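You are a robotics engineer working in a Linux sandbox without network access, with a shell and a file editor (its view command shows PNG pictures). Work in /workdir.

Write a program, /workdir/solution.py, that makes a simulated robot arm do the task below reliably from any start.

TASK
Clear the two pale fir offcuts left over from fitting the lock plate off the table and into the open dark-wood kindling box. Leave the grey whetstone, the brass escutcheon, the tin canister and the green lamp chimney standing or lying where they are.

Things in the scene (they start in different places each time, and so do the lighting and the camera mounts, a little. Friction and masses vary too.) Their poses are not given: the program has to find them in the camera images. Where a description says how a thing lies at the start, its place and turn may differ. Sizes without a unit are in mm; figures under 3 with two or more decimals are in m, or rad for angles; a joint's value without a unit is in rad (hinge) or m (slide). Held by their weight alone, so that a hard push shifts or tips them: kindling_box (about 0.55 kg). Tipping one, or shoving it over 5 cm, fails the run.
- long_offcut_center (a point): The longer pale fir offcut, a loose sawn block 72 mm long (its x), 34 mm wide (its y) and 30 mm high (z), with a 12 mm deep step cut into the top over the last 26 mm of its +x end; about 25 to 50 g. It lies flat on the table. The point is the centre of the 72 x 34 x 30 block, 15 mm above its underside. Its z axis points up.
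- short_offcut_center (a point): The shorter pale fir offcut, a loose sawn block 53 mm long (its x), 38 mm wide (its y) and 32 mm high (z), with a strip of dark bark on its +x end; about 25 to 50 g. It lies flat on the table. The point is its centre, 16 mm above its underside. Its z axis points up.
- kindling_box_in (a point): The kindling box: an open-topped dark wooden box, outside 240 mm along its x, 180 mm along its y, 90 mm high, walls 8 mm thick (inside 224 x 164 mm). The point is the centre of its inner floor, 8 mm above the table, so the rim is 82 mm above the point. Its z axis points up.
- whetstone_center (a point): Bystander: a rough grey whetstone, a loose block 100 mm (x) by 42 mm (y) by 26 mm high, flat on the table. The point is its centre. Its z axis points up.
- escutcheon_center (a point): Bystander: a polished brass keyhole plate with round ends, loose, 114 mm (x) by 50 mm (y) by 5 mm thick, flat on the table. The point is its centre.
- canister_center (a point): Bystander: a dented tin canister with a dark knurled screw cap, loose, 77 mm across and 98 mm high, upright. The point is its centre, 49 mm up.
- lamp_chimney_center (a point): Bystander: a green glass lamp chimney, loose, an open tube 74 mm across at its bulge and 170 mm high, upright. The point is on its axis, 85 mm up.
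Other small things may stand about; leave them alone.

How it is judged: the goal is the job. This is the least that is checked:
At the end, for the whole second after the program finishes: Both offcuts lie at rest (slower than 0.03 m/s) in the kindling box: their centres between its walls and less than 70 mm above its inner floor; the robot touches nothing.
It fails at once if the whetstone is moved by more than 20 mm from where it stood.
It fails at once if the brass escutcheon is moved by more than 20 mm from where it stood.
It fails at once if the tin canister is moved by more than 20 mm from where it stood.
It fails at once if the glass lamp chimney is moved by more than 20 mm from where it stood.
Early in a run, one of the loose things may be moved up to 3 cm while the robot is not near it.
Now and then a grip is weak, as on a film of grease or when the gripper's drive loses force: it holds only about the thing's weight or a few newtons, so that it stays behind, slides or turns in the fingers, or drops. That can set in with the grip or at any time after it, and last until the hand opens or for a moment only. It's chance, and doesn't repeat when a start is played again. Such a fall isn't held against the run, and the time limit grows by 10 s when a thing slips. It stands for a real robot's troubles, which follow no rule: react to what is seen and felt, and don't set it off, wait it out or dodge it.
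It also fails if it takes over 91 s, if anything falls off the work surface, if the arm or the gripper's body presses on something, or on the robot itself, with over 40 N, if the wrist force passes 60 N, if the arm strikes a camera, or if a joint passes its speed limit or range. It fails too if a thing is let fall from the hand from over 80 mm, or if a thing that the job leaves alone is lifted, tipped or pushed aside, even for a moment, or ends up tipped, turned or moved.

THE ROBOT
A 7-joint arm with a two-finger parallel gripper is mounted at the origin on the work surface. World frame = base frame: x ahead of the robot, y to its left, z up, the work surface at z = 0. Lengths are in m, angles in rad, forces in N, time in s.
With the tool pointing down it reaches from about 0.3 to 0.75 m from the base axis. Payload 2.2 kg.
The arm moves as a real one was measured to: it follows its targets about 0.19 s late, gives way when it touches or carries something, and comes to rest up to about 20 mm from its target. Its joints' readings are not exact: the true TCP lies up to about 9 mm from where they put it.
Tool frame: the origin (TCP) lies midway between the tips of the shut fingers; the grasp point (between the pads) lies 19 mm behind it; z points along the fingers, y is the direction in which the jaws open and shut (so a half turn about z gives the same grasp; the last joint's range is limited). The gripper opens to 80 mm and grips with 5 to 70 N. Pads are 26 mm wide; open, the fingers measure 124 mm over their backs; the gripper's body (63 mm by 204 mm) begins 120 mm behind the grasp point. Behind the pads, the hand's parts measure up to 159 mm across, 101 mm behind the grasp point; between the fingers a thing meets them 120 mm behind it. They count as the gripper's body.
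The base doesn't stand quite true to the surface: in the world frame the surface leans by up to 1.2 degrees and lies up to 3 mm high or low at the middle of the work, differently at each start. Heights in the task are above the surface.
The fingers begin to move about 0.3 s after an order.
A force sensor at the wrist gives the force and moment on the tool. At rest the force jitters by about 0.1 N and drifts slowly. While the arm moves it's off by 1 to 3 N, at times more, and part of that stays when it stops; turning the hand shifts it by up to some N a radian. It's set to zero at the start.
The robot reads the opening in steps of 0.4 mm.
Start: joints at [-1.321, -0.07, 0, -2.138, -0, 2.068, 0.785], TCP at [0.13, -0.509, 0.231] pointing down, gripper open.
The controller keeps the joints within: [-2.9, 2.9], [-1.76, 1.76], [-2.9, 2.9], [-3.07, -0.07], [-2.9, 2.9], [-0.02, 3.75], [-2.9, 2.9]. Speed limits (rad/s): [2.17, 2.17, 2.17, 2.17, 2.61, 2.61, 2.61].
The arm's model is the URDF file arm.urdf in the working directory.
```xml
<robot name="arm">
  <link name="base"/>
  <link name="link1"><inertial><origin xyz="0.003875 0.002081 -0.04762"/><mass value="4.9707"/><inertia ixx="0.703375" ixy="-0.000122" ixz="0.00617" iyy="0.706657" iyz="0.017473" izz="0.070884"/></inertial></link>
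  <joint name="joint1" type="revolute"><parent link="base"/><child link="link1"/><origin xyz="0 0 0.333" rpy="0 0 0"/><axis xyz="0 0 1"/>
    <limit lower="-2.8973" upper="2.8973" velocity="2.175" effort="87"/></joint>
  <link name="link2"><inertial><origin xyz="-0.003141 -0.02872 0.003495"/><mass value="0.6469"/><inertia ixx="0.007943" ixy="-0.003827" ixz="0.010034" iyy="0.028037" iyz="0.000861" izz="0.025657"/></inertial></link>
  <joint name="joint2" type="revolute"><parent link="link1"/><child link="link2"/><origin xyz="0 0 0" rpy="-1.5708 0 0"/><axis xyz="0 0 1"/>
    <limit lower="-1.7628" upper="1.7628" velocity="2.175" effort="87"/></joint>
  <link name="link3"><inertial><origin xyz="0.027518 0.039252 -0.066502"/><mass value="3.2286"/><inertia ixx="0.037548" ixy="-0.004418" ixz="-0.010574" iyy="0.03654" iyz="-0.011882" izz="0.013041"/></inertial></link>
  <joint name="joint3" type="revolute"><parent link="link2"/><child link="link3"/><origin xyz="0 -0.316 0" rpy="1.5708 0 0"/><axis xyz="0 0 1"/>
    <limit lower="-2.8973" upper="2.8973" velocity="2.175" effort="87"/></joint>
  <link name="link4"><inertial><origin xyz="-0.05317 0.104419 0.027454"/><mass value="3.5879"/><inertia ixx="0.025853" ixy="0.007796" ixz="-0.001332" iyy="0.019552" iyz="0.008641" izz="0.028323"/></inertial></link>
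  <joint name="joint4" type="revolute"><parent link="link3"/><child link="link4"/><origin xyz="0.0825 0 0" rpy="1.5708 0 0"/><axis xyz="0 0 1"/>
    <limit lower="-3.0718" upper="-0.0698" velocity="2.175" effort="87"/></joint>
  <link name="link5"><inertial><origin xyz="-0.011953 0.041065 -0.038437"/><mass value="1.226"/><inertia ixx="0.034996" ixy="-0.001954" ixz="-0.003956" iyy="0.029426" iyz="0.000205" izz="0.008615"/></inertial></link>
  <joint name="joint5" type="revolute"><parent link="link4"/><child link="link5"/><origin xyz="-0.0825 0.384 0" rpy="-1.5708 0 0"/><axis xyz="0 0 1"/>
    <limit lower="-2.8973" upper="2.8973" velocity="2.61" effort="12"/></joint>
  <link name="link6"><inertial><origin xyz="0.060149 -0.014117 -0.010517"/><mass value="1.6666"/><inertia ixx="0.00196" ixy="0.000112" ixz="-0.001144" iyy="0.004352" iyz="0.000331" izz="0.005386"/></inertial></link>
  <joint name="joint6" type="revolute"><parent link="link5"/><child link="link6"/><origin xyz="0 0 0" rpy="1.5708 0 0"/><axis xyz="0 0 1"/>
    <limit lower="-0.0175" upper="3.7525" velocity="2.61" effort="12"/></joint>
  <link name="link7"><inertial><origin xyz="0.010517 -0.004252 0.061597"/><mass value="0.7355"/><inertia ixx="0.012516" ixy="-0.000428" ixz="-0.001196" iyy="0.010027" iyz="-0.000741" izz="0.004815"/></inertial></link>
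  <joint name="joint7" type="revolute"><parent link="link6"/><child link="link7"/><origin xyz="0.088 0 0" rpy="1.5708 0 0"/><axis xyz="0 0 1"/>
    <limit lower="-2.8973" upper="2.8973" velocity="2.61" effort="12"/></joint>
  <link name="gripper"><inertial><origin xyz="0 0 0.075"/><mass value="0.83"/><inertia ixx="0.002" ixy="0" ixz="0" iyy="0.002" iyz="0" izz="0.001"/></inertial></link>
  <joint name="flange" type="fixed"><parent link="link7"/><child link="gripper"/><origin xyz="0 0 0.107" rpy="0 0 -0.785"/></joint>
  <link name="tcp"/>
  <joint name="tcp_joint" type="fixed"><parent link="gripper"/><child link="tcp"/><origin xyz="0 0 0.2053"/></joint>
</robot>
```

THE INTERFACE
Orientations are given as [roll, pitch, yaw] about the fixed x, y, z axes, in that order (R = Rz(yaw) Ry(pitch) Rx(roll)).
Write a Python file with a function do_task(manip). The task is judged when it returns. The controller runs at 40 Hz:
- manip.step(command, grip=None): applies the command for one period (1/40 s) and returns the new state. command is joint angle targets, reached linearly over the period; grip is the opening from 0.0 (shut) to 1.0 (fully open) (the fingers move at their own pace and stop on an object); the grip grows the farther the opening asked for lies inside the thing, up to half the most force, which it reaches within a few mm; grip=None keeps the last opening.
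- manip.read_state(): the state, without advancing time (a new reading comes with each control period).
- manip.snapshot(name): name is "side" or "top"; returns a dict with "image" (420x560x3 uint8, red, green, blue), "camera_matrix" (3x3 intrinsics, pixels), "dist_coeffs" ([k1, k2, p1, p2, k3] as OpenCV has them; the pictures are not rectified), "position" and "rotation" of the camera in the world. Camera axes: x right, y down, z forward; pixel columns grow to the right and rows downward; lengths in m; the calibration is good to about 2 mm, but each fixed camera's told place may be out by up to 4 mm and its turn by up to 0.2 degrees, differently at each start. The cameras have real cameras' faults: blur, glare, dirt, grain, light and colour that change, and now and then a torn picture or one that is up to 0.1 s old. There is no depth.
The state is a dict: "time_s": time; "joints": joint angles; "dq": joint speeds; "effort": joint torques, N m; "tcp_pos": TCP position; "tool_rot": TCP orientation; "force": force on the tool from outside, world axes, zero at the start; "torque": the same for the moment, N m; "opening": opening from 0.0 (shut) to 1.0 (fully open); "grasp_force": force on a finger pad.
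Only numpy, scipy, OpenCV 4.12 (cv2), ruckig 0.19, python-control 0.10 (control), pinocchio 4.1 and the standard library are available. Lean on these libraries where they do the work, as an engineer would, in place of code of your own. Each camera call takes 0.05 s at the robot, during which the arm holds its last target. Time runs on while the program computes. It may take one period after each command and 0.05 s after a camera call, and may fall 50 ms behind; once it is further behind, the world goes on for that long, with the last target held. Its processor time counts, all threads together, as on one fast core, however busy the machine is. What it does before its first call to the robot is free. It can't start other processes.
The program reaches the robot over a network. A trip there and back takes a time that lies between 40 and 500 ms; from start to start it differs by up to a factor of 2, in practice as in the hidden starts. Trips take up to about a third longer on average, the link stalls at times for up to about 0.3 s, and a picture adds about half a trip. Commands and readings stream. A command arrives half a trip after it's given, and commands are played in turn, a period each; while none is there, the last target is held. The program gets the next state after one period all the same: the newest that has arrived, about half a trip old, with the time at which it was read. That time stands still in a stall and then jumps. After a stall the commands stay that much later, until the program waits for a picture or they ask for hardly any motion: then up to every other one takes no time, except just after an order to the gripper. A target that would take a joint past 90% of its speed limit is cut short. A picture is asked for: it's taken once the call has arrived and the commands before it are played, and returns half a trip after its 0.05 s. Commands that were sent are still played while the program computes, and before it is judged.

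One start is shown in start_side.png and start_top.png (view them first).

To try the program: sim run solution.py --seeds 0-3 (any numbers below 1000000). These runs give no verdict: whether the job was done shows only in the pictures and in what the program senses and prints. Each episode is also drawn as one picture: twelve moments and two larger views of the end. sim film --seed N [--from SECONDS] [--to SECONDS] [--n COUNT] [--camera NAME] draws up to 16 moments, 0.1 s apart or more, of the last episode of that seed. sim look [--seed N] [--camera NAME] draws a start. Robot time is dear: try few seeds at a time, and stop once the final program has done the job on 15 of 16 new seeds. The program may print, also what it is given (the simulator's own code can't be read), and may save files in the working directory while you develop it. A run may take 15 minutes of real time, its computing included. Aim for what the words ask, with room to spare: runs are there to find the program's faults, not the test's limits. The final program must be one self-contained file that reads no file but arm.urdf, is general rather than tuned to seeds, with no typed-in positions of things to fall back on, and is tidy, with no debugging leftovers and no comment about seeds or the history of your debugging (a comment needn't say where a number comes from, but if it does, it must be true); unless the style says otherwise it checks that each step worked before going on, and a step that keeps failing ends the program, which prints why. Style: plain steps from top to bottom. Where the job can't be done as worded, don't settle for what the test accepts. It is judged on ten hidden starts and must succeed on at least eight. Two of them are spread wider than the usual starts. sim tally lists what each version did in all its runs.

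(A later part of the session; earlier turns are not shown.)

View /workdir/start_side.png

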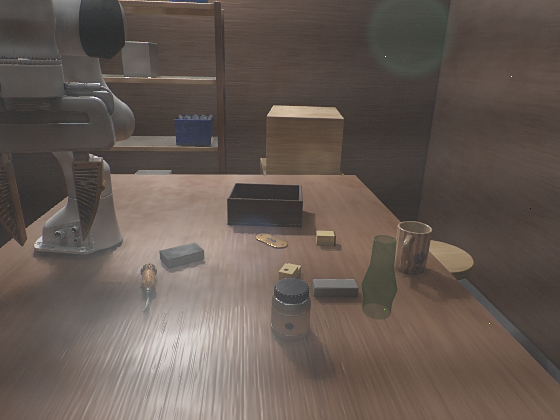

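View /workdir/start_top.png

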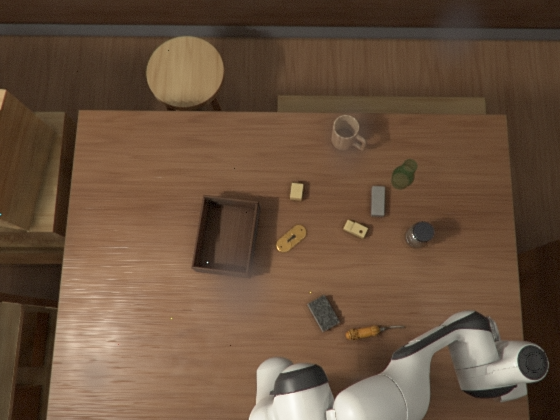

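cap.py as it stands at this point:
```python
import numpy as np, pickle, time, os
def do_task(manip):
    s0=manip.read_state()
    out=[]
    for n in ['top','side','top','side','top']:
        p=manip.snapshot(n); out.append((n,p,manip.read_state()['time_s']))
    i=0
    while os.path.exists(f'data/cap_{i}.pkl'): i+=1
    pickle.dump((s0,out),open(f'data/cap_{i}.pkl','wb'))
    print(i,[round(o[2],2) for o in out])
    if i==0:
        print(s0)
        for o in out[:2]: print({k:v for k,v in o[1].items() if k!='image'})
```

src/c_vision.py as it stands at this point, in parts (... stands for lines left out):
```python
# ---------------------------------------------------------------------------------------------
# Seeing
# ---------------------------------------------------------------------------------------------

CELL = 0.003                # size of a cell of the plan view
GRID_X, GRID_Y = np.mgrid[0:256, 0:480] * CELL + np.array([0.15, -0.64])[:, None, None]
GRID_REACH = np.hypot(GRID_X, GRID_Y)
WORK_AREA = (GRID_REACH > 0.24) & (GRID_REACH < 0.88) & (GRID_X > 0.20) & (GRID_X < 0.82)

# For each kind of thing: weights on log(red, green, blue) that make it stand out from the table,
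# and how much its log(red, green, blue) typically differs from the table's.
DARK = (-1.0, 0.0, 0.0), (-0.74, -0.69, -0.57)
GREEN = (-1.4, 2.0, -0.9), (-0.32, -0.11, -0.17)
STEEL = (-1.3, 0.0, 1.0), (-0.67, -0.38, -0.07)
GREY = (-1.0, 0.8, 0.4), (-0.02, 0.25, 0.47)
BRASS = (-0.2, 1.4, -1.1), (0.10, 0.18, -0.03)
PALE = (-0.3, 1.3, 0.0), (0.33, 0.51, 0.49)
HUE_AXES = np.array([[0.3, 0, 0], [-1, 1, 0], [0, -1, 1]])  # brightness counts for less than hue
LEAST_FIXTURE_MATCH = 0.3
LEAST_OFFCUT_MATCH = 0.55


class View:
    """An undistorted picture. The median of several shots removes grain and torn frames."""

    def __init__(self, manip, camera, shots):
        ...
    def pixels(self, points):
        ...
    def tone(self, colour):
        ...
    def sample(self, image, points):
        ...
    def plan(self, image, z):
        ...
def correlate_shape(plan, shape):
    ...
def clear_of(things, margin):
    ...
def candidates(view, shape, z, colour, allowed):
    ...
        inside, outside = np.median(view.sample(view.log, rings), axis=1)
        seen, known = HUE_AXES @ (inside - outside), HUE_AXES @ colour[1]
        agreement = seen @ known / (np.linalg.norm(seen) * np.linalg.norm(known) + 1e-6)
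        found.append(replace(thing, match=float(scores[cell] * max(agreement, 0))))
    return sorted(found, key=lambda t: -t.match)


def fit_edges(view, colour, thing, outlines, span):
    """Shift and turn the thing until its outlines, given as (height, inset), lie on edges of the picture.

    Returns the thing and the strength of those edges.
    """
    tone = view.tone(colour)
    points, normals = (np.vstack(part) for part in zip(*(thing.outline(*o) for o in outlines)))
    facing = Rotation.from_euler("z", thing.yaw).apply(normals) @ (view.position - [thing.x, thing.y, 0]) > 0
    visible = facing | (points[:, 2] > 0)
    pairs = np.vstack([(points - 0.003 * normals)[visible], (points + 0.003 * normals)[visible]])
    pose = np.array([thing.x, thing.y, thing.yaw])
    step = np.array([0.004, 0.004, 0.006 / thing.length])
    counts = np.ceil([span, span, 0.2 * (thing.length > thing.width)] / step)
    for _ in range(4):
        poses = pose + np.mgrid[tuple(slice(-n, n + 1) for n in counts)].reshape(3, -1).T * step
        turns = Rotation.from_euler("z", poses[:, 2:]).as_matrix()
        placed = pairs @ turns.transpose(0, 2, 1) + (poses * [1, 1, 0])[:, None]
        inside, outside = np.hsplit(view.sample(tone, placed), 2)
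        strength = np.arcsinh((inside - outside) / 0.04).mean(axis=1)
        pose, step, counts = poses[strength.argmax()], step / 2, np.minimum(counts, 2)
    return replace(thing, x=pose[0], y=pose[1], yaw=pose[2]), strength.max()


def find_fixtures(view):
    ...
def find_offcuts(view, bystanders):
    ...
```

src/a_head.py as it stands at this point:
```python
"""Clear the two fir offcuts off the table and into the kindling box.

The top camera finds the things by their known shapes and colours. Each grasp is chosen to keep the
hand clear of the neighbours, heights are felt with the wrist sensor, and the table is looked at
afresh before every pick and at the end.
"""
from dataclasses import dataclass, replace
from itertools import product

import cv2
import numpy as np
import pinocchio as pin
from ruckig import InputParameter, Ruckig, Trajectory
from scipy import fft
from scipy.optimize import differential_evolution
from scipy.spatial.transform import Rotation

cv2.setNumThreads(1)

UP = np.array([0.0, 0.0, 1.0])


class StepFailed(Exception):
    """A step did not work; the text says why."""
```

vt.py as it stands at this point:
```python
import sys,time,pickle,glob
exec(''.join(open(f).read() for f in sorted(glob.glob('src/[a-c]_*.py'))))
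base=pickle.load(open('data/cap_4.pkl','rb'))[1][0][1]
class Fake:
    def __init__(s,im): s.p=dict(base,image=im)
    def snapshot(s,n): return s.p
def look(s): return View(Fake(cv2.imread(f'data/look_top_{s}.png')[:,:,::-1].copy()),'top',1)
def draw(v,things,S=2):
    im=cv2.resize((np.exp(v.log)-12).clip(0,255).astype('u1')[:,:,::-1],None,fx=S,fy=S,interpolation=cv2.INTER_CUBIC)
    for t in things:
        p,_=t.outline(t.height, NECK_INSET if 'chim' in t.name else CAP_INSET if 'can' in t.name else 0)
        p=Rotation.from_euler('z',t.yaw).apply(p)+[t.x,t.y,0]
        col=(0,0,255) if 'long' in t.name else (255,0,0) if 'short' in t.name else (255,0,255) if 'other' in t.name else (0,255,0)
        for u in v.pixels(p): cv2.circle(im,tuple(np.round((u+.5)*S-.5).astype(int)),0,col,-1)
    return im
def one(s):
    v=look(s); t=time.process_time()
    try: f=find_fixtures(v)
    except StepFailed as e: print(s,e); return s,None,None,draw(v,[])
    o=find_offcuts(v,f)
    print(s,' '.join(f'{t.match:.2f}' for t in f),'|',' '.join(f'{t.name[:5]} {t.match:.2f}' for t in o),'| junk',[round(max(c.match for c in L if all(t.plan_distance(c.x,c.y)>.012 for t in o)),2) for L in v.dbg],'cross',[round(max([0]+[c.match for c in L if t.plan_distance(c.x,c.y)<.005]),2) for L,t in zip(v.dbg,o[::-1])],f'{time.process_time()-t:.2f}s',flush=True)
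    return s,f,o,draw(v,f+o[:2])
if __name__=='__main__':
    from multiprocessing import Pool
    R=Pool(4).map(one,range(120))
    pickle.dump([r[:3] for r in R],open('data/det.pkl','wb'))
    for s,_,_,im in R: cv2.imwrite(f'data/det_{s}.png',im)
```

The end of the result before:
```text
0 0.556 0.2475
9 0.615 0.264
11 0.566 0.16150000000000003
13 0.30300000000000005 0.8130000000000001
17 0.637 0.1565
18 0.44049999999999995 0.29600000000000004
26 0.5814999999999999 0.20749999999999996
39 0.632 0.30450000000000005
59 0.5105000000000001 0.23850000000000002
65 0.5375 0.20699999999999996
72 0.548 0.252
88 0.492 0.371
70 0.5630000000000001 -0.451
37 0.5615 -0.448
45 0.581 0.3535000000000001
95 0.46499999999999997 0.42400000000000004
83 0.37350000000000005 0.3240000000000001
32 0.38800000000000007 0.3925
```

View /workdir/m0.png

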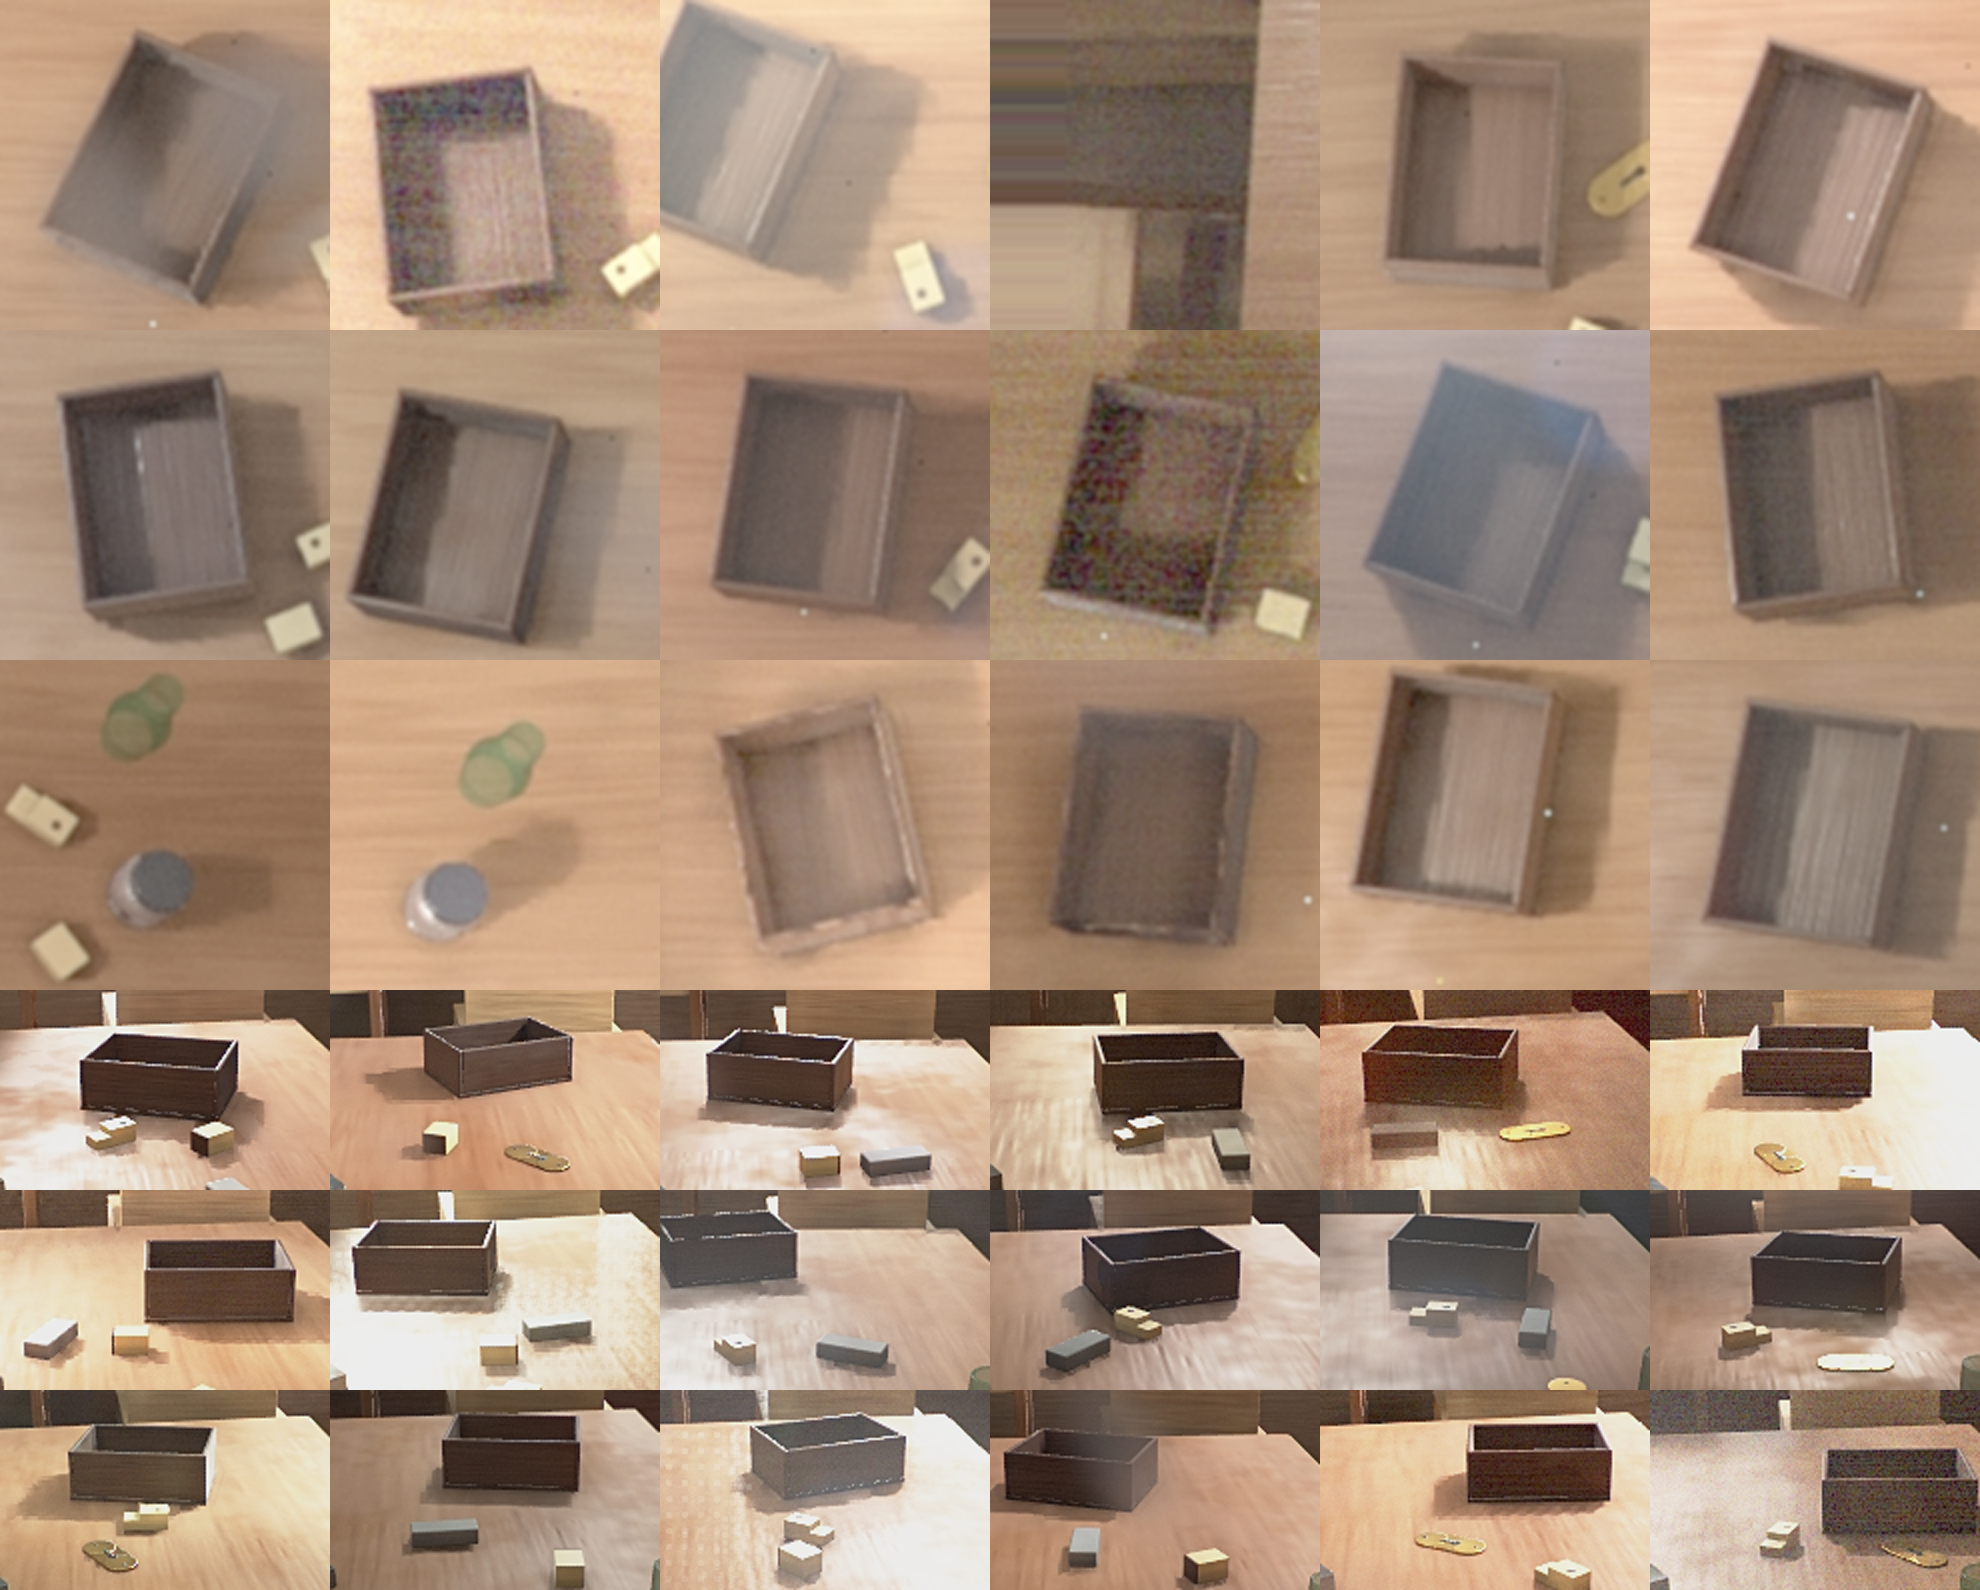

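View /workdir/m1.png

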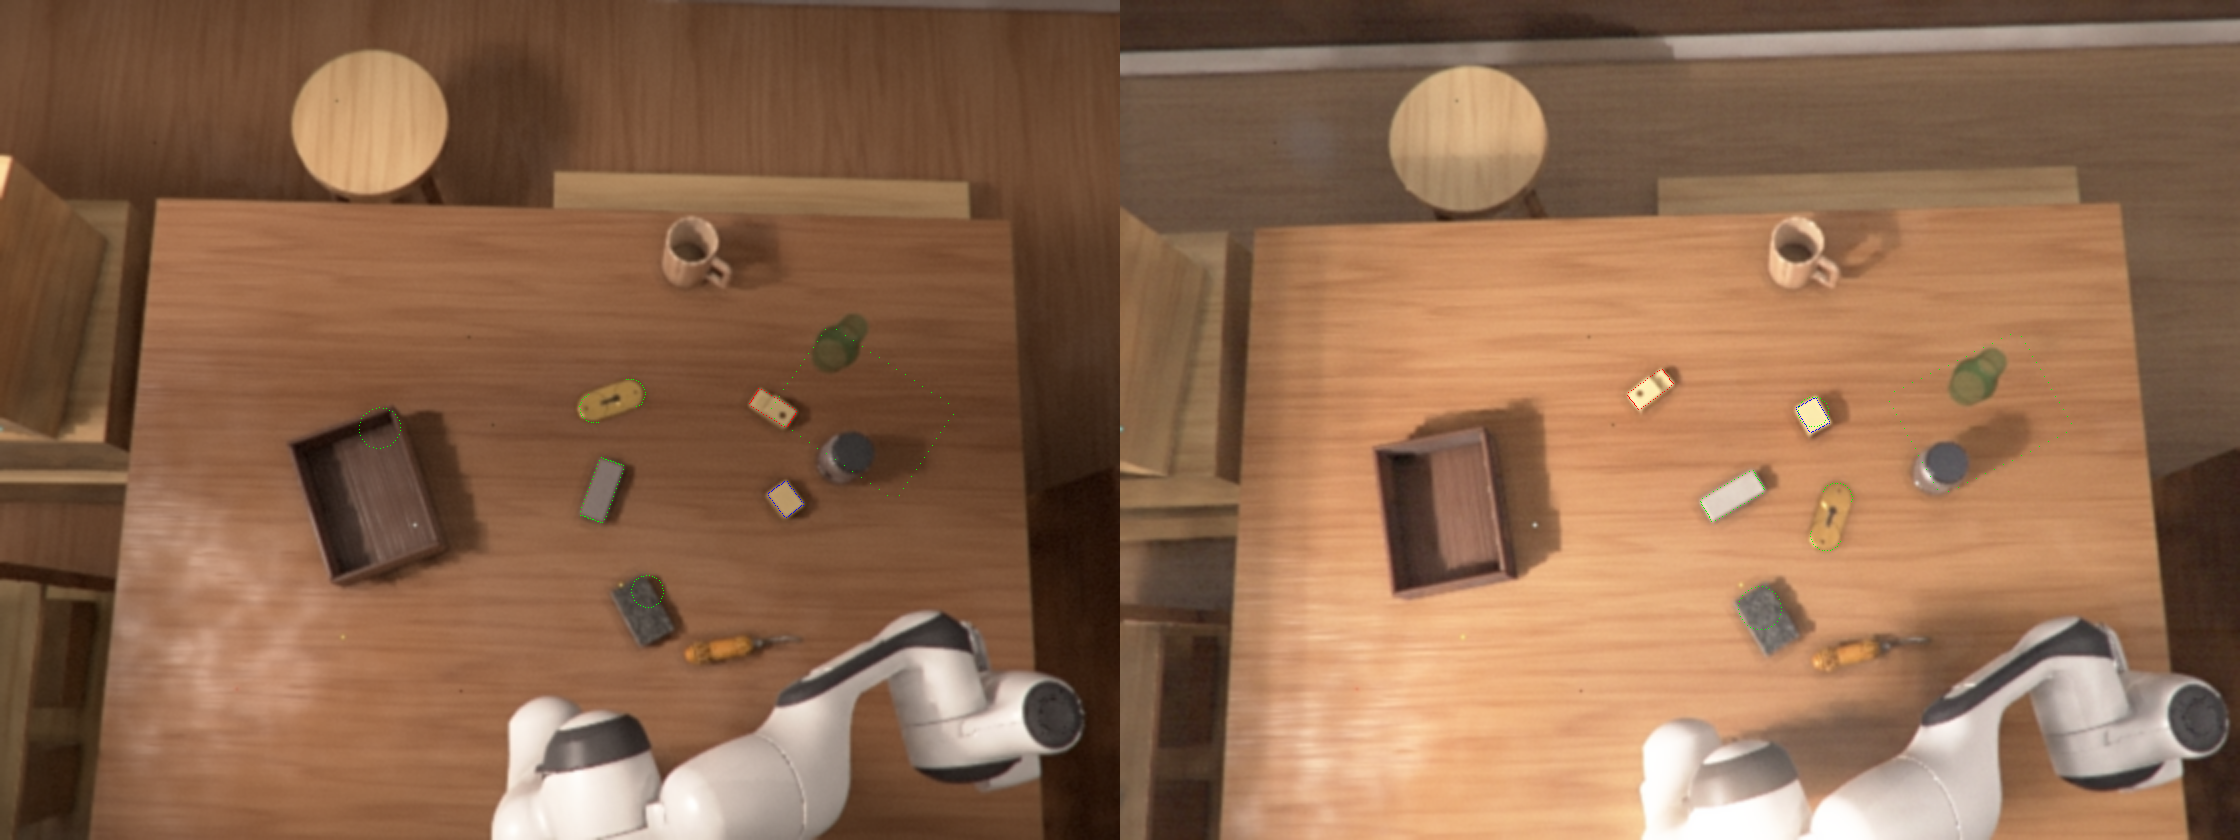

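```bash
cd /workdir; sed -i "s/\['top','side','top','side','top'\]/['top','side','top','top']/" cap.py; for s in 17 26 32 37 39 45 59 65 70 72 83 88 95 111; do sim run cap.py --seeds $s | tr '\n' ' ' | cut -c1-200 | sed 's/peaks.*printed//'; done
```

```bash
cd /workdir; python - <<'E'
s=open('src/c_vision.py').read()
i=s.index('def fit_edges')
s=s[:i]+'''def edge_pairs(thing, z, inset=0.0, gap=0.003):
    """Points just inside and just outside an outline, in the thing's own axes."""
    points, normals = thing.outline(z, inset)
    return np.array([points - gap * normals, points + gap * normals])


def faces_camera(view, thing):
    """Which points of the outline belong to sides that the camera sees."""
    points, normals = thing.outline(0)
    outward = Rotation.from_euler("z", thing.yaw).apply(normals)
    return np.sum(outward * (view.position - thing.to_world(points)), axis=1) > 0


def silhouette_pairs(view, box, gap):
    """Points just inside and just outside the box's silhouette, in its own axes."""
    near = faces_camera(view, box)
    lift = np.array([-gap * UP, gap * UP])[:, None] * np.hypot(*view.rotation[:2, 2])
    pairs = [(edge_pairs(box, 0, gap=gap) - lift)[:, near], (edge_pairs(box, box.height, gap=gap) + lift)[:, ~near]]
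    near_side = dict(zip([(0, 1), (0, -1), (1, 1), (1, -1)], near.reshape(4, -1)[:, 0]))
    for a, b in product((1, -1), repeat=2):
        if near_side[0, a] != near_side[1, b]:
            pairs.append([[(a * (box.length / 2 + g), b * (box.width / 2 + g), z)
                           for z in np.linspace(0.01, box.height - 0.01, 8)] for g in (-gap, gap)])
    return np.concatenate(pairs, axis=1)


def edge_strength(view, tone, pairs, poses):
    """For each pose (x, y, yaw), how much the first point of each pair stands out from the second."""
    turns = Rotation.from_euler("z", poses[:, 2:]).as_matrix()
    placed = pairs.reshape(-1, 3) @ turns.transpose(0, 2, 1) + (poses * [1, 1, 0])[:, None]
    first, second = np.hsplit(view.sample(tone, placed), 2)
    return np.arcsinh((first - second) / 0.06).mean(axis=1)


def fit_pose(thing, strength, span):
    """Shift and turn the thing, in ever finer steps, to where strength(poses) is greatest."""
    pose = np.array([thing.x, thing.y, thing.yaw])
    step = np.array([0.003, 0.003, 0.005 / thing.length])
    counts = np.ceil([span, span, 0.15 * (thing.length > thing.width)] / step)
    for _ in range(4):
        poses = pose + np.mgrid[tuple(slice(-n, n + 1) for n in counts)].reshape(3, -1).T * step
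        pose, step, counts = poses[strength(poses).argmax()], step / 2, np.minimum(counts, 2)
    return replace(thing, x=pose[0], y=pose[1], yaw=pose[2])


def fit_edges(view, colour, thing, pairs, span):
    return fit_pose(thing, partial(edge_strength, view, view.tone(colour), pairs), span)


def find_box(top, side):
    """From above the box is easily mixed up with its shadow, so both cameras share the search."""
    views = [(view, view.tone(DARK)) for view in (top, side)]

    def silhouette_strength(box, gap, poses):
        return sum(edge_strength(view, tone, silhouette_pairs(view, box, gap), poses) for view, tone in views) / 2

    darkness = cv2.blur(top.plan(views[0][1], BOX.height / 2), (45, 45))
    darkness -= cv2.blur(darkness, (150, 150))
    cells = WORK_AREA & (darkness > 0.5 * darkness[WORK_AREA].max())
    places = np.c_[GRID_X[::4, ::4][cells[::4, ::4]], GRID_Y[::4, ::4][cells[::4, ::4]]]
    guesses = []
    for yaw in np.arange(18) * np.pi / 18:
        box = replace(BOX, x=np.median(places[:, 0]), y=np.median(places[:, 1]), yaw=yaw)
        strength = silhouette_strength(box, 0.012, np.c_[places, np.full(len(places), yaw)])
        x, y = places[strength.argmax()]
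        guesses.append(replace(box, x=x, y=y, match=strength.max()))
    box = max(guesses, key=lambda t: t.match)
    if box.match < LEAST_BOX_STRENGTH:
        raise StepFailed("the kindling box is not to be seen")
    box = fit_pose(box, partial(silhouette_strength, box, 0.005), 0.015)
    near_rim = edge_pairs(box, box.height)[::-1, faces_camera(top, box)]  # lighter than the wall below it
    pairs = [silhouette_pairs(top, box, 0.003), edge_pairs(box, box.height, BOX_WALL), near_rim]
    return fit_edges(top, DARK, box, np.concatenate(pairs, axis=1), 0.009)


def find_bystander(top, thing, colour, outlines, known):
    """Search for the first of the outlines, given as (height, inset), then fit them all."""
    z, inset = outlines[0]
    shape = replace(thing, length=thing.length - 2 * inset, width=thing.width - 2 * inset,
                    radius=max(thing.radius - inset, 0))
    best = candidates(top, shape, z, colour, WORK_AREA & clear_of(known, 0.01))[0]
    if best.match < LEAST_BYSTANDER_MATCH:
        raise StepFailed(f"the {thing.name} is not to be seen")
    thing = replace(thing, x=best.x, y=best.y, yaw=best.yaw, match=best.match)
    return fit_edges(top, colour, thing, np.concatenate([edge_pairs(thing, *o) for o in outlines], axis=1), 0.012)


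def find_offcuts(top, known):
    """The offcuts that can be seen, on the table or in the box."""
    pale_part = replace(SHORT_OFFCUT, length=SHORT_OFFCUT.length - BARK)
    allowed = WORK_AREA & clear_of(known, 0.005)
    longs, shorts = (candidates(top, shape, shape.height, PALE, allowed) for shape in (LONG_OFFCUT, pale_part))
    top.dbg = longs, shorts
    pairs = [(a, b) for a, b in product(longs, shorts) if a.plan_distance(b.x, b.y) > 0.012]
    best = max(pairs, key=lambda pair: sum(max(t.match, LEAST_OFFCUT_MATCH) for t in pair))
    return [fit_edges(top, PALE, t, edge_pairs(t, t.height), 0.006) for t in best]


def find_all(top, side, box=None):
    box = box or find_box(top, side)
    whetstone = find_bystander(top, WHETSTONE, GREY, [(WHETSTONE.height, 0)], [box])
    canister = find_bystander(top, CANISTER, STEEL, [(CANISTER.height, CAP_INSET)], [box, whetstone])
    escutcheon = find_bystander(top, ESCUTCHEON, BRASS, [(ESCUTCHEON.height, 0)], [box, whetstone, canister])
    bystanders = [whetstone, canister, escutcheon]
    offcuts = find_offcuts(top, bystanders)
    chimney = find_bystander(top, CHIMNEY, GREEN, [(BULGE_HEIGHT, 0), (CHIMNEY.height, NECK_INSET)],
                             [box] + bystanders + offcuts)
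    return [box] + bystanders + [chimney], offcuts


'''
s=s.replace("LEAST_FIXTURE_MATCH = 0.3","LEAST_BOX_STRENGTH = 0.8\nLEAST_BYSTANDER_MATCH = 0.3")
s=s.replace("(GRID_REACH < 0.88)","(GRID_REACH < 0.88) & (np.abs(GRID_Y) < 0.62)")
open('src/c_vision.py','w').write(s)
s=open('src/a_head.py').read().replace("from itertools","from functools import partial\nfrom itertools"); open('src/a_head.py','w').write(s)
s=open('vt.py').read()
i=s.index('def one')
s=s[:i]+'''SEEDS=[0,9,11,13,22,17,26,32,37,39,45,59,65,70,72,83,88,95,111]
class Fake2:
    def __init__(s,i):
        o=pickle.load(open(f'data/cap_{i}.pkl','rb'))[1]; s.q={n:[p for m,p,_ in o if m==n] for n in ('top','side')}
    def snapshot(s,n): return s.q[n].pop(0)
def rep(s,f,o,v,t):
    print(s,' '.join(f'{t.match:.2f}' for t in f),'|',' '.join(f'{t.name[:5]} {t.match:.2f}' for t in o),'| junk',[round(max(c.match for c in L if all(t.plan_distance(c.x,c.y)>.012 for t in o)),2) for L in v.dbg],f'{time.process_time()-t:.2f}s',flush=True)
def cap(i):
    m=Fake2(i); v=View(m,'top',3); sd=View(m,'side',1); t=time.process_time()
    f,o=find_all(v,sd); rep(SEEDS[i],f,o,v,t)
    cv2.imwrite(f'data/det_c{SEEDS[i]}.png',draw(v,f+o))
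    u=v.pixels(np.array([f[0].x,f[0].y,.05]))*3
    return cv2.getRectSubPix((255*(draw(v,f[:1],3)/255.)**.6).astype('u1'),(330,330),tuple(map(float,u)))
def one(s):
    v=look(s); t=time.process_time(); b=find_box(v,v)
    try: f,o=find_all(v,None,b)
    except StepFailed as e: print(s,e); return s,None,None
    rep(s,f,o,v,t); cv2.imwrite(f'data/det_{s}.png',draw(v,f+o))
    return s,f,o
if __name__=='__main__':
    from multiprocessing import Pool
    if sys.argv[1]=='cap':
        T=Pool(4).map(cap,range(len(SEEDS))); T+=[T[0]*0]
        cv2.imwrite('m1.png',np.vstack([np.hstack(T[i:i+5]) for i in range(0,20,5)]))
    else: pickle.dump(Pool(4).map(one,range(120)),open('data/det.pkl','wb'))
'''
s=s.replace("cv2.circle(im,tuple(np.round((u+.5)*S-.5).astype(int)),0,col,-1)","cv2.circle(im,tuple(np.round((u+.5)*S-.5).astype(int)),S-2,col,-1)")
open('vt.py','w').write(s)
E
export OMP_NUM_THREADS=1 OPENBLAS_NUM_THREADS=1; python vt.py cap | sort -n
```

View /workdir/m1.png

```text
seed 17: ran (2.37 s)   :     5 [0.17, 0.45, 0.72, 1.01] 1 run 
seed 26: ran (2.78 s)   :     6 [0.26, 0.62, 0.99, 1.37] 1 run 
seed 32: ran (2.68 s)   :     7 [0.27, 0.6, 0.93, 1.29] 1 run 
seed 37: ran (2.75 s)   :     8 [0.24, 0.6, 0.97, 1.34] 1 run 
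seed 39: ran (2.42 s)   :     9 [0.22, 0.49, 0.79, 1.04] 1 run 
seed 45: ran (2.44 s)   :     10 [0.16, 0.55, 0.8, 1.07] 1 run 
seed 59: ran (2.57 s)   :     11 [0.23, 0.53, 0.85, 1.19] 1 run 
seed 65: ran (2.23 s)   :     12 [0.15, 0.43, 0.61, 0.86] 1 run 
seed 70: ran (2.84 s)   :     13 [0.28, 0.67, 1.07, 1.45] 1 run 
seed 72: ran (2.21 s)   :     14 [0.17, 0.4, 0.63, 0.86] 1 run 
seed 83: ran (2.31 s)   :     15 [0.18, 0.42, 0.69, 0.95] 1 run 
seed 88: ran (2.55 s)   :     16 [0.2, 0.49, 0.85, 1.17] 1 run 
seed 95: ran (2.42 s)   :     17 [0.21, 0.48, 0.76, 1.01] 1 run 
seed 111: ran (2.28 s)   :     18 [0.23, 0.46, 0.7, 0.93] 1 run
```

```text
0 2.86 0.89 0.91 0.80 0.68 | long  0.83 short 0.83 | junk [0.43, 0.43] 0.90s
9 2.66 0.93 0.91 0.75 0.68 | long  0.86 short 0.86 | junk [0.47, 0.35] 1.01s
11 2.52 0.84 0.89 0.66 0.67 | long  0.84 short 0.84 | junk [0.56, 0.45] 0.95s
13 2.25 0.87 0.92 0.80 0.68 | long  0.87 short 0.86 | junk [0.52, 0.5] 0.63s
17 2.43 0.88 0.88 0.76 0.72 | long  0.85 short 0.79 | junk [0.44, 0.34] 0.73s
22 2.35 0.84 0.90 0.83 0.69 | long  0.82 short 0.86 | junk [0.41, 0.44] 0.90s
26 2.84 0.89 0.91 0.79 0.71 | long  0.77 short 0.75 | junk [0.44, 0.36] 1.09s
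32 2.51 0.85 0.91 0.72 0.67 | long  0.81 short 0.88 | junk [0.49, 0.43] 0.99s
37 2.21 0.91 0.88 0.61 0.70 | long  0.74 short 0.83 | junk [0.44, 0.39] 0.75s
39 2.84 0.92 0.91 0.71 0.68 | long  0.70 short 0.87 | junk [0.47, 0.39] 1.03s
45 2.25 0.90 0.90 0.76 0.71 | long  0.80 short 0.80 | junk [0.55, 0.38] 0.87s
59 2.91 0.91 0.89 0.78 0.69 | long  0.62 short 0.86 | junk [0.51, 0.45] 0.71s
65 2.58 0.88 0.89 0.66 0.66 | long  0.79 short 0.83 | junk [0.42, 0.47] 0.99s
70 1.85 0.89 0.89 0.77 0.70 | long  0.85 short 0.87 | junk [0.46, 0.35] 0.77s
72 2.57 0.84 0.86 0.67 0.65 | long  0.59 short 0.85 | junk [0.58, 0.54] 1.13s
83 2.12 0.88 0.90 0.59 0.72 | long  0.86 short 0.89 | junk [0.46, 0.47] 0.63s
88 2.39 0.85 0.91 0.78 0.46 | long  0.77 short 0.89 | junk [0.43, 0.41] 0.75s
95 2.60 0.90 0.88 0.70 0.71 | long  0.90 short 0.92 | junk [0.45, 0.36] 0.57s
111 2.72 0.88 0.89 0.72 0.71 | long  0.83 short 0.90 | junk [0.51, 0.42] 0.61s
```

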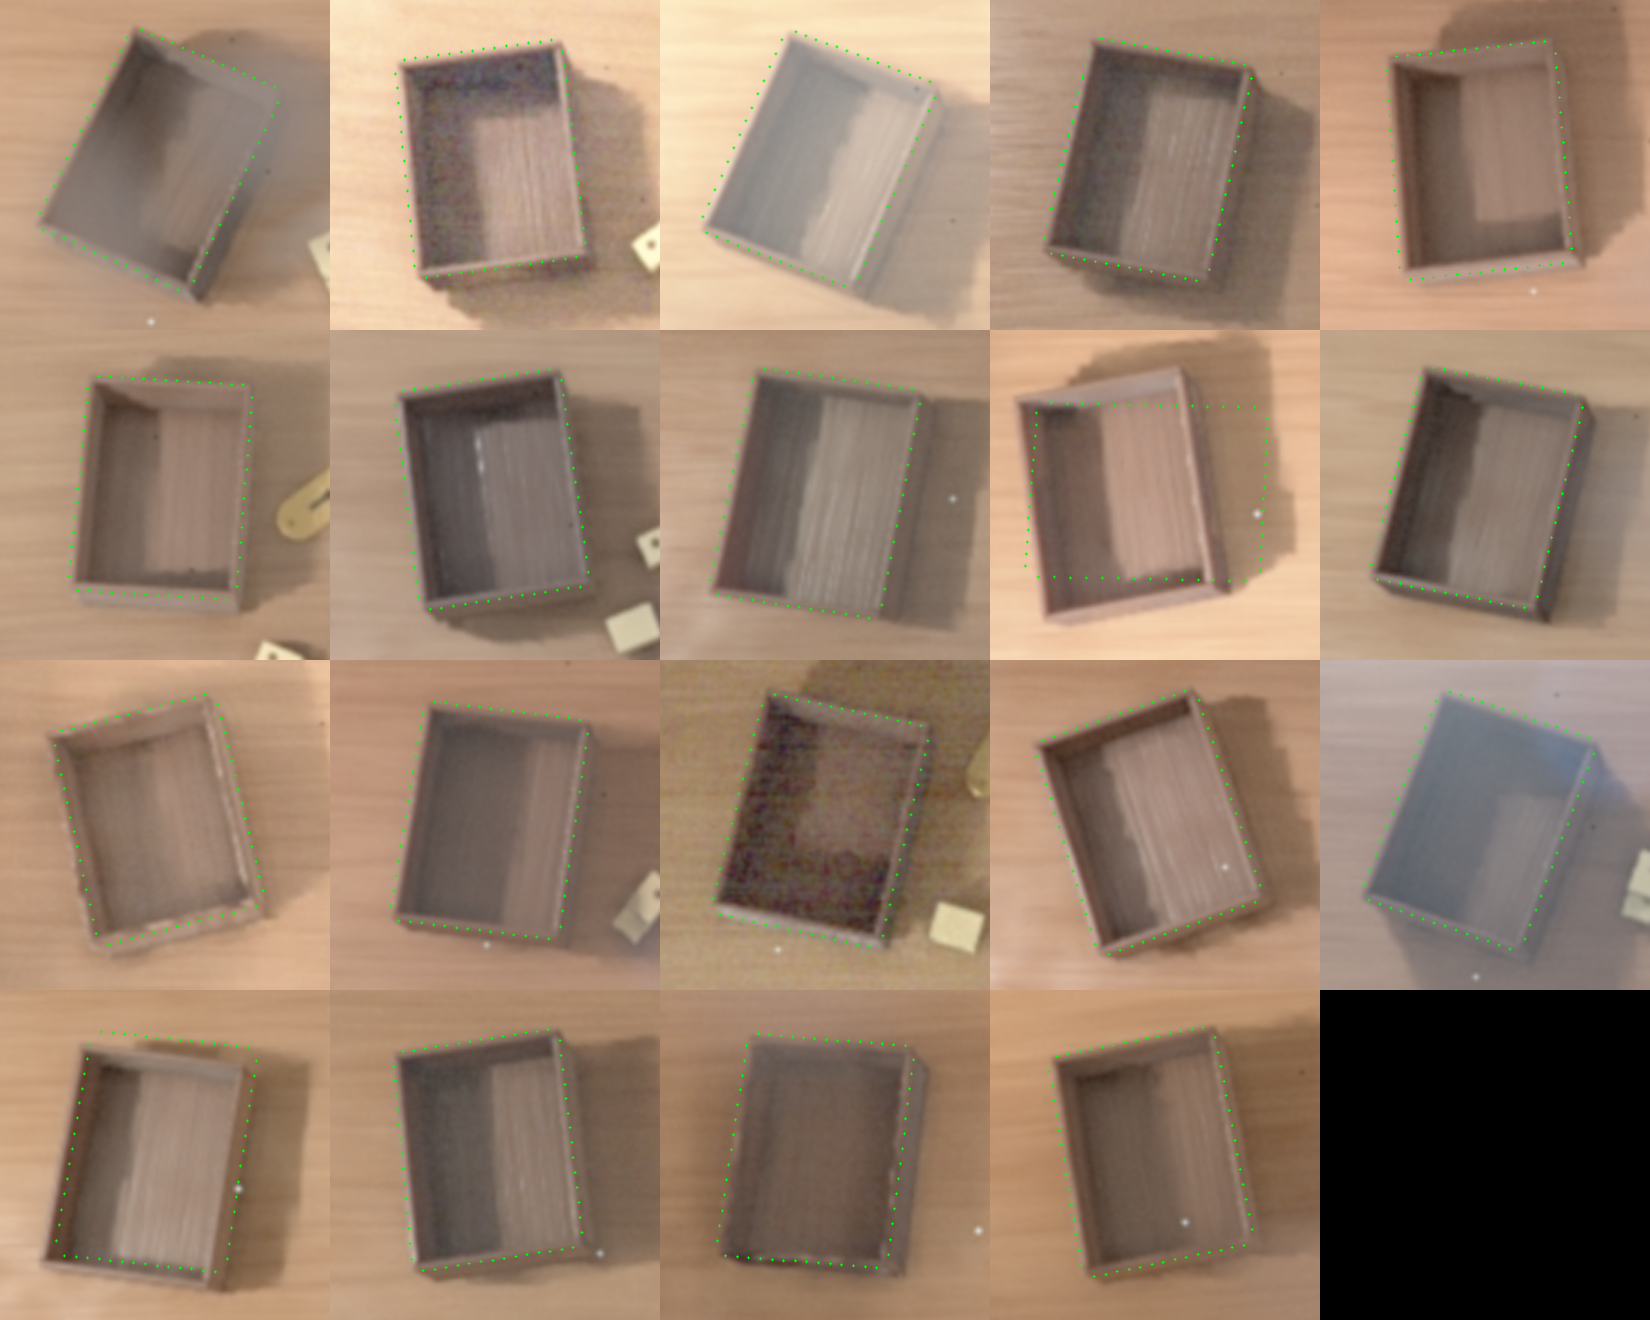

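```bash
cd /workdir; python - <<'E'
s=open('src/c_vision.py').read()
s=s.replace("cells = WORK_AREA & (darkness > 0.5 * darkness[WORK_AREA].max())","cells = WORK_AREA & (darkness > 0.2 * darkness[WORK_AREA].max())")
s=s.replace("(45, 45)","(60, 60)")
a=s.index("    box = max(guesses"); b=s.index("    near_rim =")
s=s[:a]+'''    guesses = sorted(guesses, key=lambda t: -t.match)[:4]
    box = max((fit_pose(g, partial(silhouette_strength, g, 0.005), 0.018) for g in guesses),
              key=lambda t: t.strength)
    if box.strength < LEAST_BOX_STRENGTH:
        raise StepFailed("the kindling box is not to be seen")
'''+s[b:]
s=s.replace('''        pose, step, counts = poses[strength(poses).argmax()], step / 2, np.minimum(counts, 2)
    return replace(thing, x=pose[0], y=pose[1], yaw=pose[2])''','''        values = strength(poses)
        pose, step, counts = poses[values.argmax()], step / 2, np.minimum(counts, 2)
    return replace(thing, x=pose[0], y=pose[1], yaw=pose[2], strength=values.max())''')
s=s.replace("x=x, y=y, match=strength.max()","x=x, y=y, strength=strength.max()").replace("guesses, key=lambda t: -t.match","guesses, key=lambda t: -t.strength")
open('src/c_vision.py','w').write(s)
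s=open('src/b_things.py').read()
s=s.replace("up to 1\n","up to 1\n    strength: float = 0.0   # how strong the picture's edges are along its outline\n")
open('src/b_things.py','w').write(s)
E
sed -i "s/print(s,' '.join(f'{t.match/print(s,round(f[0].strength,2),' '.join(f'{t.match/" vt.py
export OMP_NUM_THREADS=1 OPENBLAS_NUM_THREADS=1; python vt.py cap | sort -n; python vt.py look > look.txt; grep -c . look.txt; grep seen look.txt
cat > a5.py <<'E'
from vt import *
R={r[0]:r for r in pickle.load(open('data/det.pkl','rb'))}
def ev(s):
    _,f,o=R[s]
    if f is None: return None
    v=look(s); out=[]
    for w in W:
        col=(w,PALE[1]); al=WORK_AREA&clear_of(f[1:4],.005); r=[]
        for t in o:
            C=candidates(v,replace(t),t.height,col,al)
            r+=[max([0]+[c.match for c in C if np.hypot(c.x-t.x,c.y-t.y)<.008]),max(c.match for c in C if all(k.plan_distance(c.x,c.y)>.012 for k in o))]
        out.append(r)
    return s,out
W=[(-.3,1.3,0),(-1,1.8,0),(-1.5,2.2,-.2),(-2,2.7,-.4)]
from multiprocessing import Pool
X=[x for x in Pool(4).map(ev,range(120)) if x]; A=np.array([x[1] for x in X]); S=np.array([x[0] for x in X])
for k,w in enumerate(W):
    print(w)
    for j,n in enumerate(['long','junk','short','junk']):
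        i=np.argsort(A[:,k,j]*(1 if j%2==0 else -1))[:6]; print('  ',n,[(int(S[a]),round(float(A[a,k,j]),2)) for a in i])
E
python a5.py
```

View /workdir/m1.png

```text
0 1.19 0.00 0.89 0.91 0.80 0.68 | long  0.83 short 0.83 | junk [0.43, 0.43] 1.28s
9 1.79 0.00 0.93 0.91 0.75 0.68 | long  0.86 short 0.86 | junk [0.47, 0.35] 1.04s
11 1.39 0.00 0.84 0.89 0.66 0.67 | long  0.84 short 0.84 | junk [0.56, 0.45] 1.07s
13 1.66 0.00 0.87 0.92 0.80 0.68 | long  0.87 short 0.86 | junk [0.52, 0.5] 0.88s
17 1.04 0.00 0.88 0.88 0.76 0.72 | long  0.85 short 0.79 | junk [0.44, 0.34] 0.90s
22 0.77 0.00 0.84 0.90 0.83 0.69 | long  0.82 short 0.86 | junk [0.41, 0.44] 0.95s
26 1.63 0.00 0.89 0.91 0.79 0.71 | long  0.77 short 0.75 | junk [0.44, 0.36] 0.94s
32 1.45 0.00 0.85 0.91 0.72 0.67 | long  0.81 short 0.88 | junk [0.49, 0.43] 0.88s
37 0.77 0.00 0.91 0.88 0.61 0.70 | long  0.74 short 0.83 | junk [0.44, 0.39] 0.96s
39 2.24 0.00 0.92 0.91 0.71 0.68 | long  0.70 short 0.87 | junk [0.47, 0.39] 0.83s
45 1.1 0.00 0.90 0.90 0.76 0.71 | long  0.80 short 0.80 | junk [0.55, 0.38] 0.91s
59 1.71 0.00 0.91 0.89 0.78 0.69 | long  0.62 short 0.86 | junk [0.51, 0.45] 0.81s
65 1.42 0.00 0.88 0.89 0.66 0.66 | long  0.79 short 0.83 | junk [0.42, 0.47] 0.91s
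70 1.6 0.00 0.89 0.89 0.77 0.70 | long  0.85 short 0.87 | junk [0.46, 0.35] 0.89s
72 1.39 0.00 0.84 0.86 0.67 0.65 | long  0.59 short 0.85 | junk [0.58, 0.54] 0.97s
83 1.22 0.00 0.88 0.90 0.59 0.72 | long  0.86 short 0.89 | junk [0.46, 0.47] 0.84s
88 1.73 0.00 0.85 0.91 0.78 0.46 | long  0.77 short 0.89 | junk [0.43, 0.41] 0.76s
95 1.69 0.00 0.90 0.88 0.70 0.71 | long  0.90 short 0.92 | junk [0.45, 0.36] 0.76s
111 1.45 0.00 0.88 0.89 0.72 0.71 | long  0.83 short 0.90 | junk [0.51, 0.42] 0.80s
120
(-0.3, 1.3, 0)
   long [(72, 0.59), (59, 0.65), (54, 0.67), (39, 0.69), (37, 0.72), (45, 0.75)]
   junk [(97, 0.66), (40, 0.65), (51, 0.63), (76, 0.61), (7, 0.61), (20, 0.61)]
   short [(90, 0.62), (45, 0.72), (26, 0.74), (116, 0.79), (17, 0.8), (56, 0.8)]
   junk [(118, 0.63), (54, 0.63), (40, 0.63), (20, 0.62), (51, 0.61), (34, 0.61)]
(-1, 1.8, 0)
   long [(72, 0.0), (59, 0.65), (39, 0.69), (54, 0.7), (37, 0.73), (45, 0.76)]
   junk [(97, 0.65), (40, 0.64), (76, 0.63), (51, 0.62), (7, 0.61), (47, 0.6)]
   short [(90, 0.62), (45, 0.73), (26, 0.75), (17, 0.79), (116, 0.8), (56, 0.82)]
   junk [(54, 0.65), (48, 0.63), (118, 0.63), (20, 0.63), (40, 0.63), (51, 0.62)]
(-1.5, 2.2, -0.2)
   long [(72, 0.59), (59, 0.69), (39, 0.7), (54, 0.73), (37, 0.75), (45, 0.78)]
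   junk [(40, 0.63), (76, 0.62), (97, 0.61), (51, 0.6), (54, 0.59), (7, 0.58)]
   short [(90, 0.61), (45, 0.73), (26, 0.75), (17, 0.77), (65, 0.81), (116, 0.81)]
   junk [(54, 0.65), (118, 0.62), (37, 0.61), (51, 0.6), (40, 0.6), (20, 0.6)]
(-2, 2.7, -0.4)
   long [(72, 0.0), (59, 0.7), (39, 0.71), (54, 0.74), (37, 0.76), (88, 0.78)]
   junk [(54, 0.58), (118, 0.58), (40, 0.58), (72, 0.58), (76, 0.57), (51, 0.57)]
   short [(90, 0.59), (45, 0.73), (26, 0.77), (17, 0.77), (65, 0.78), (72, 0.8)]
   junk [(54, 0.64), (118, 0.59), (40, 0.56), (20, 0.55), (51, 0.55), (37, 0.55)]
```

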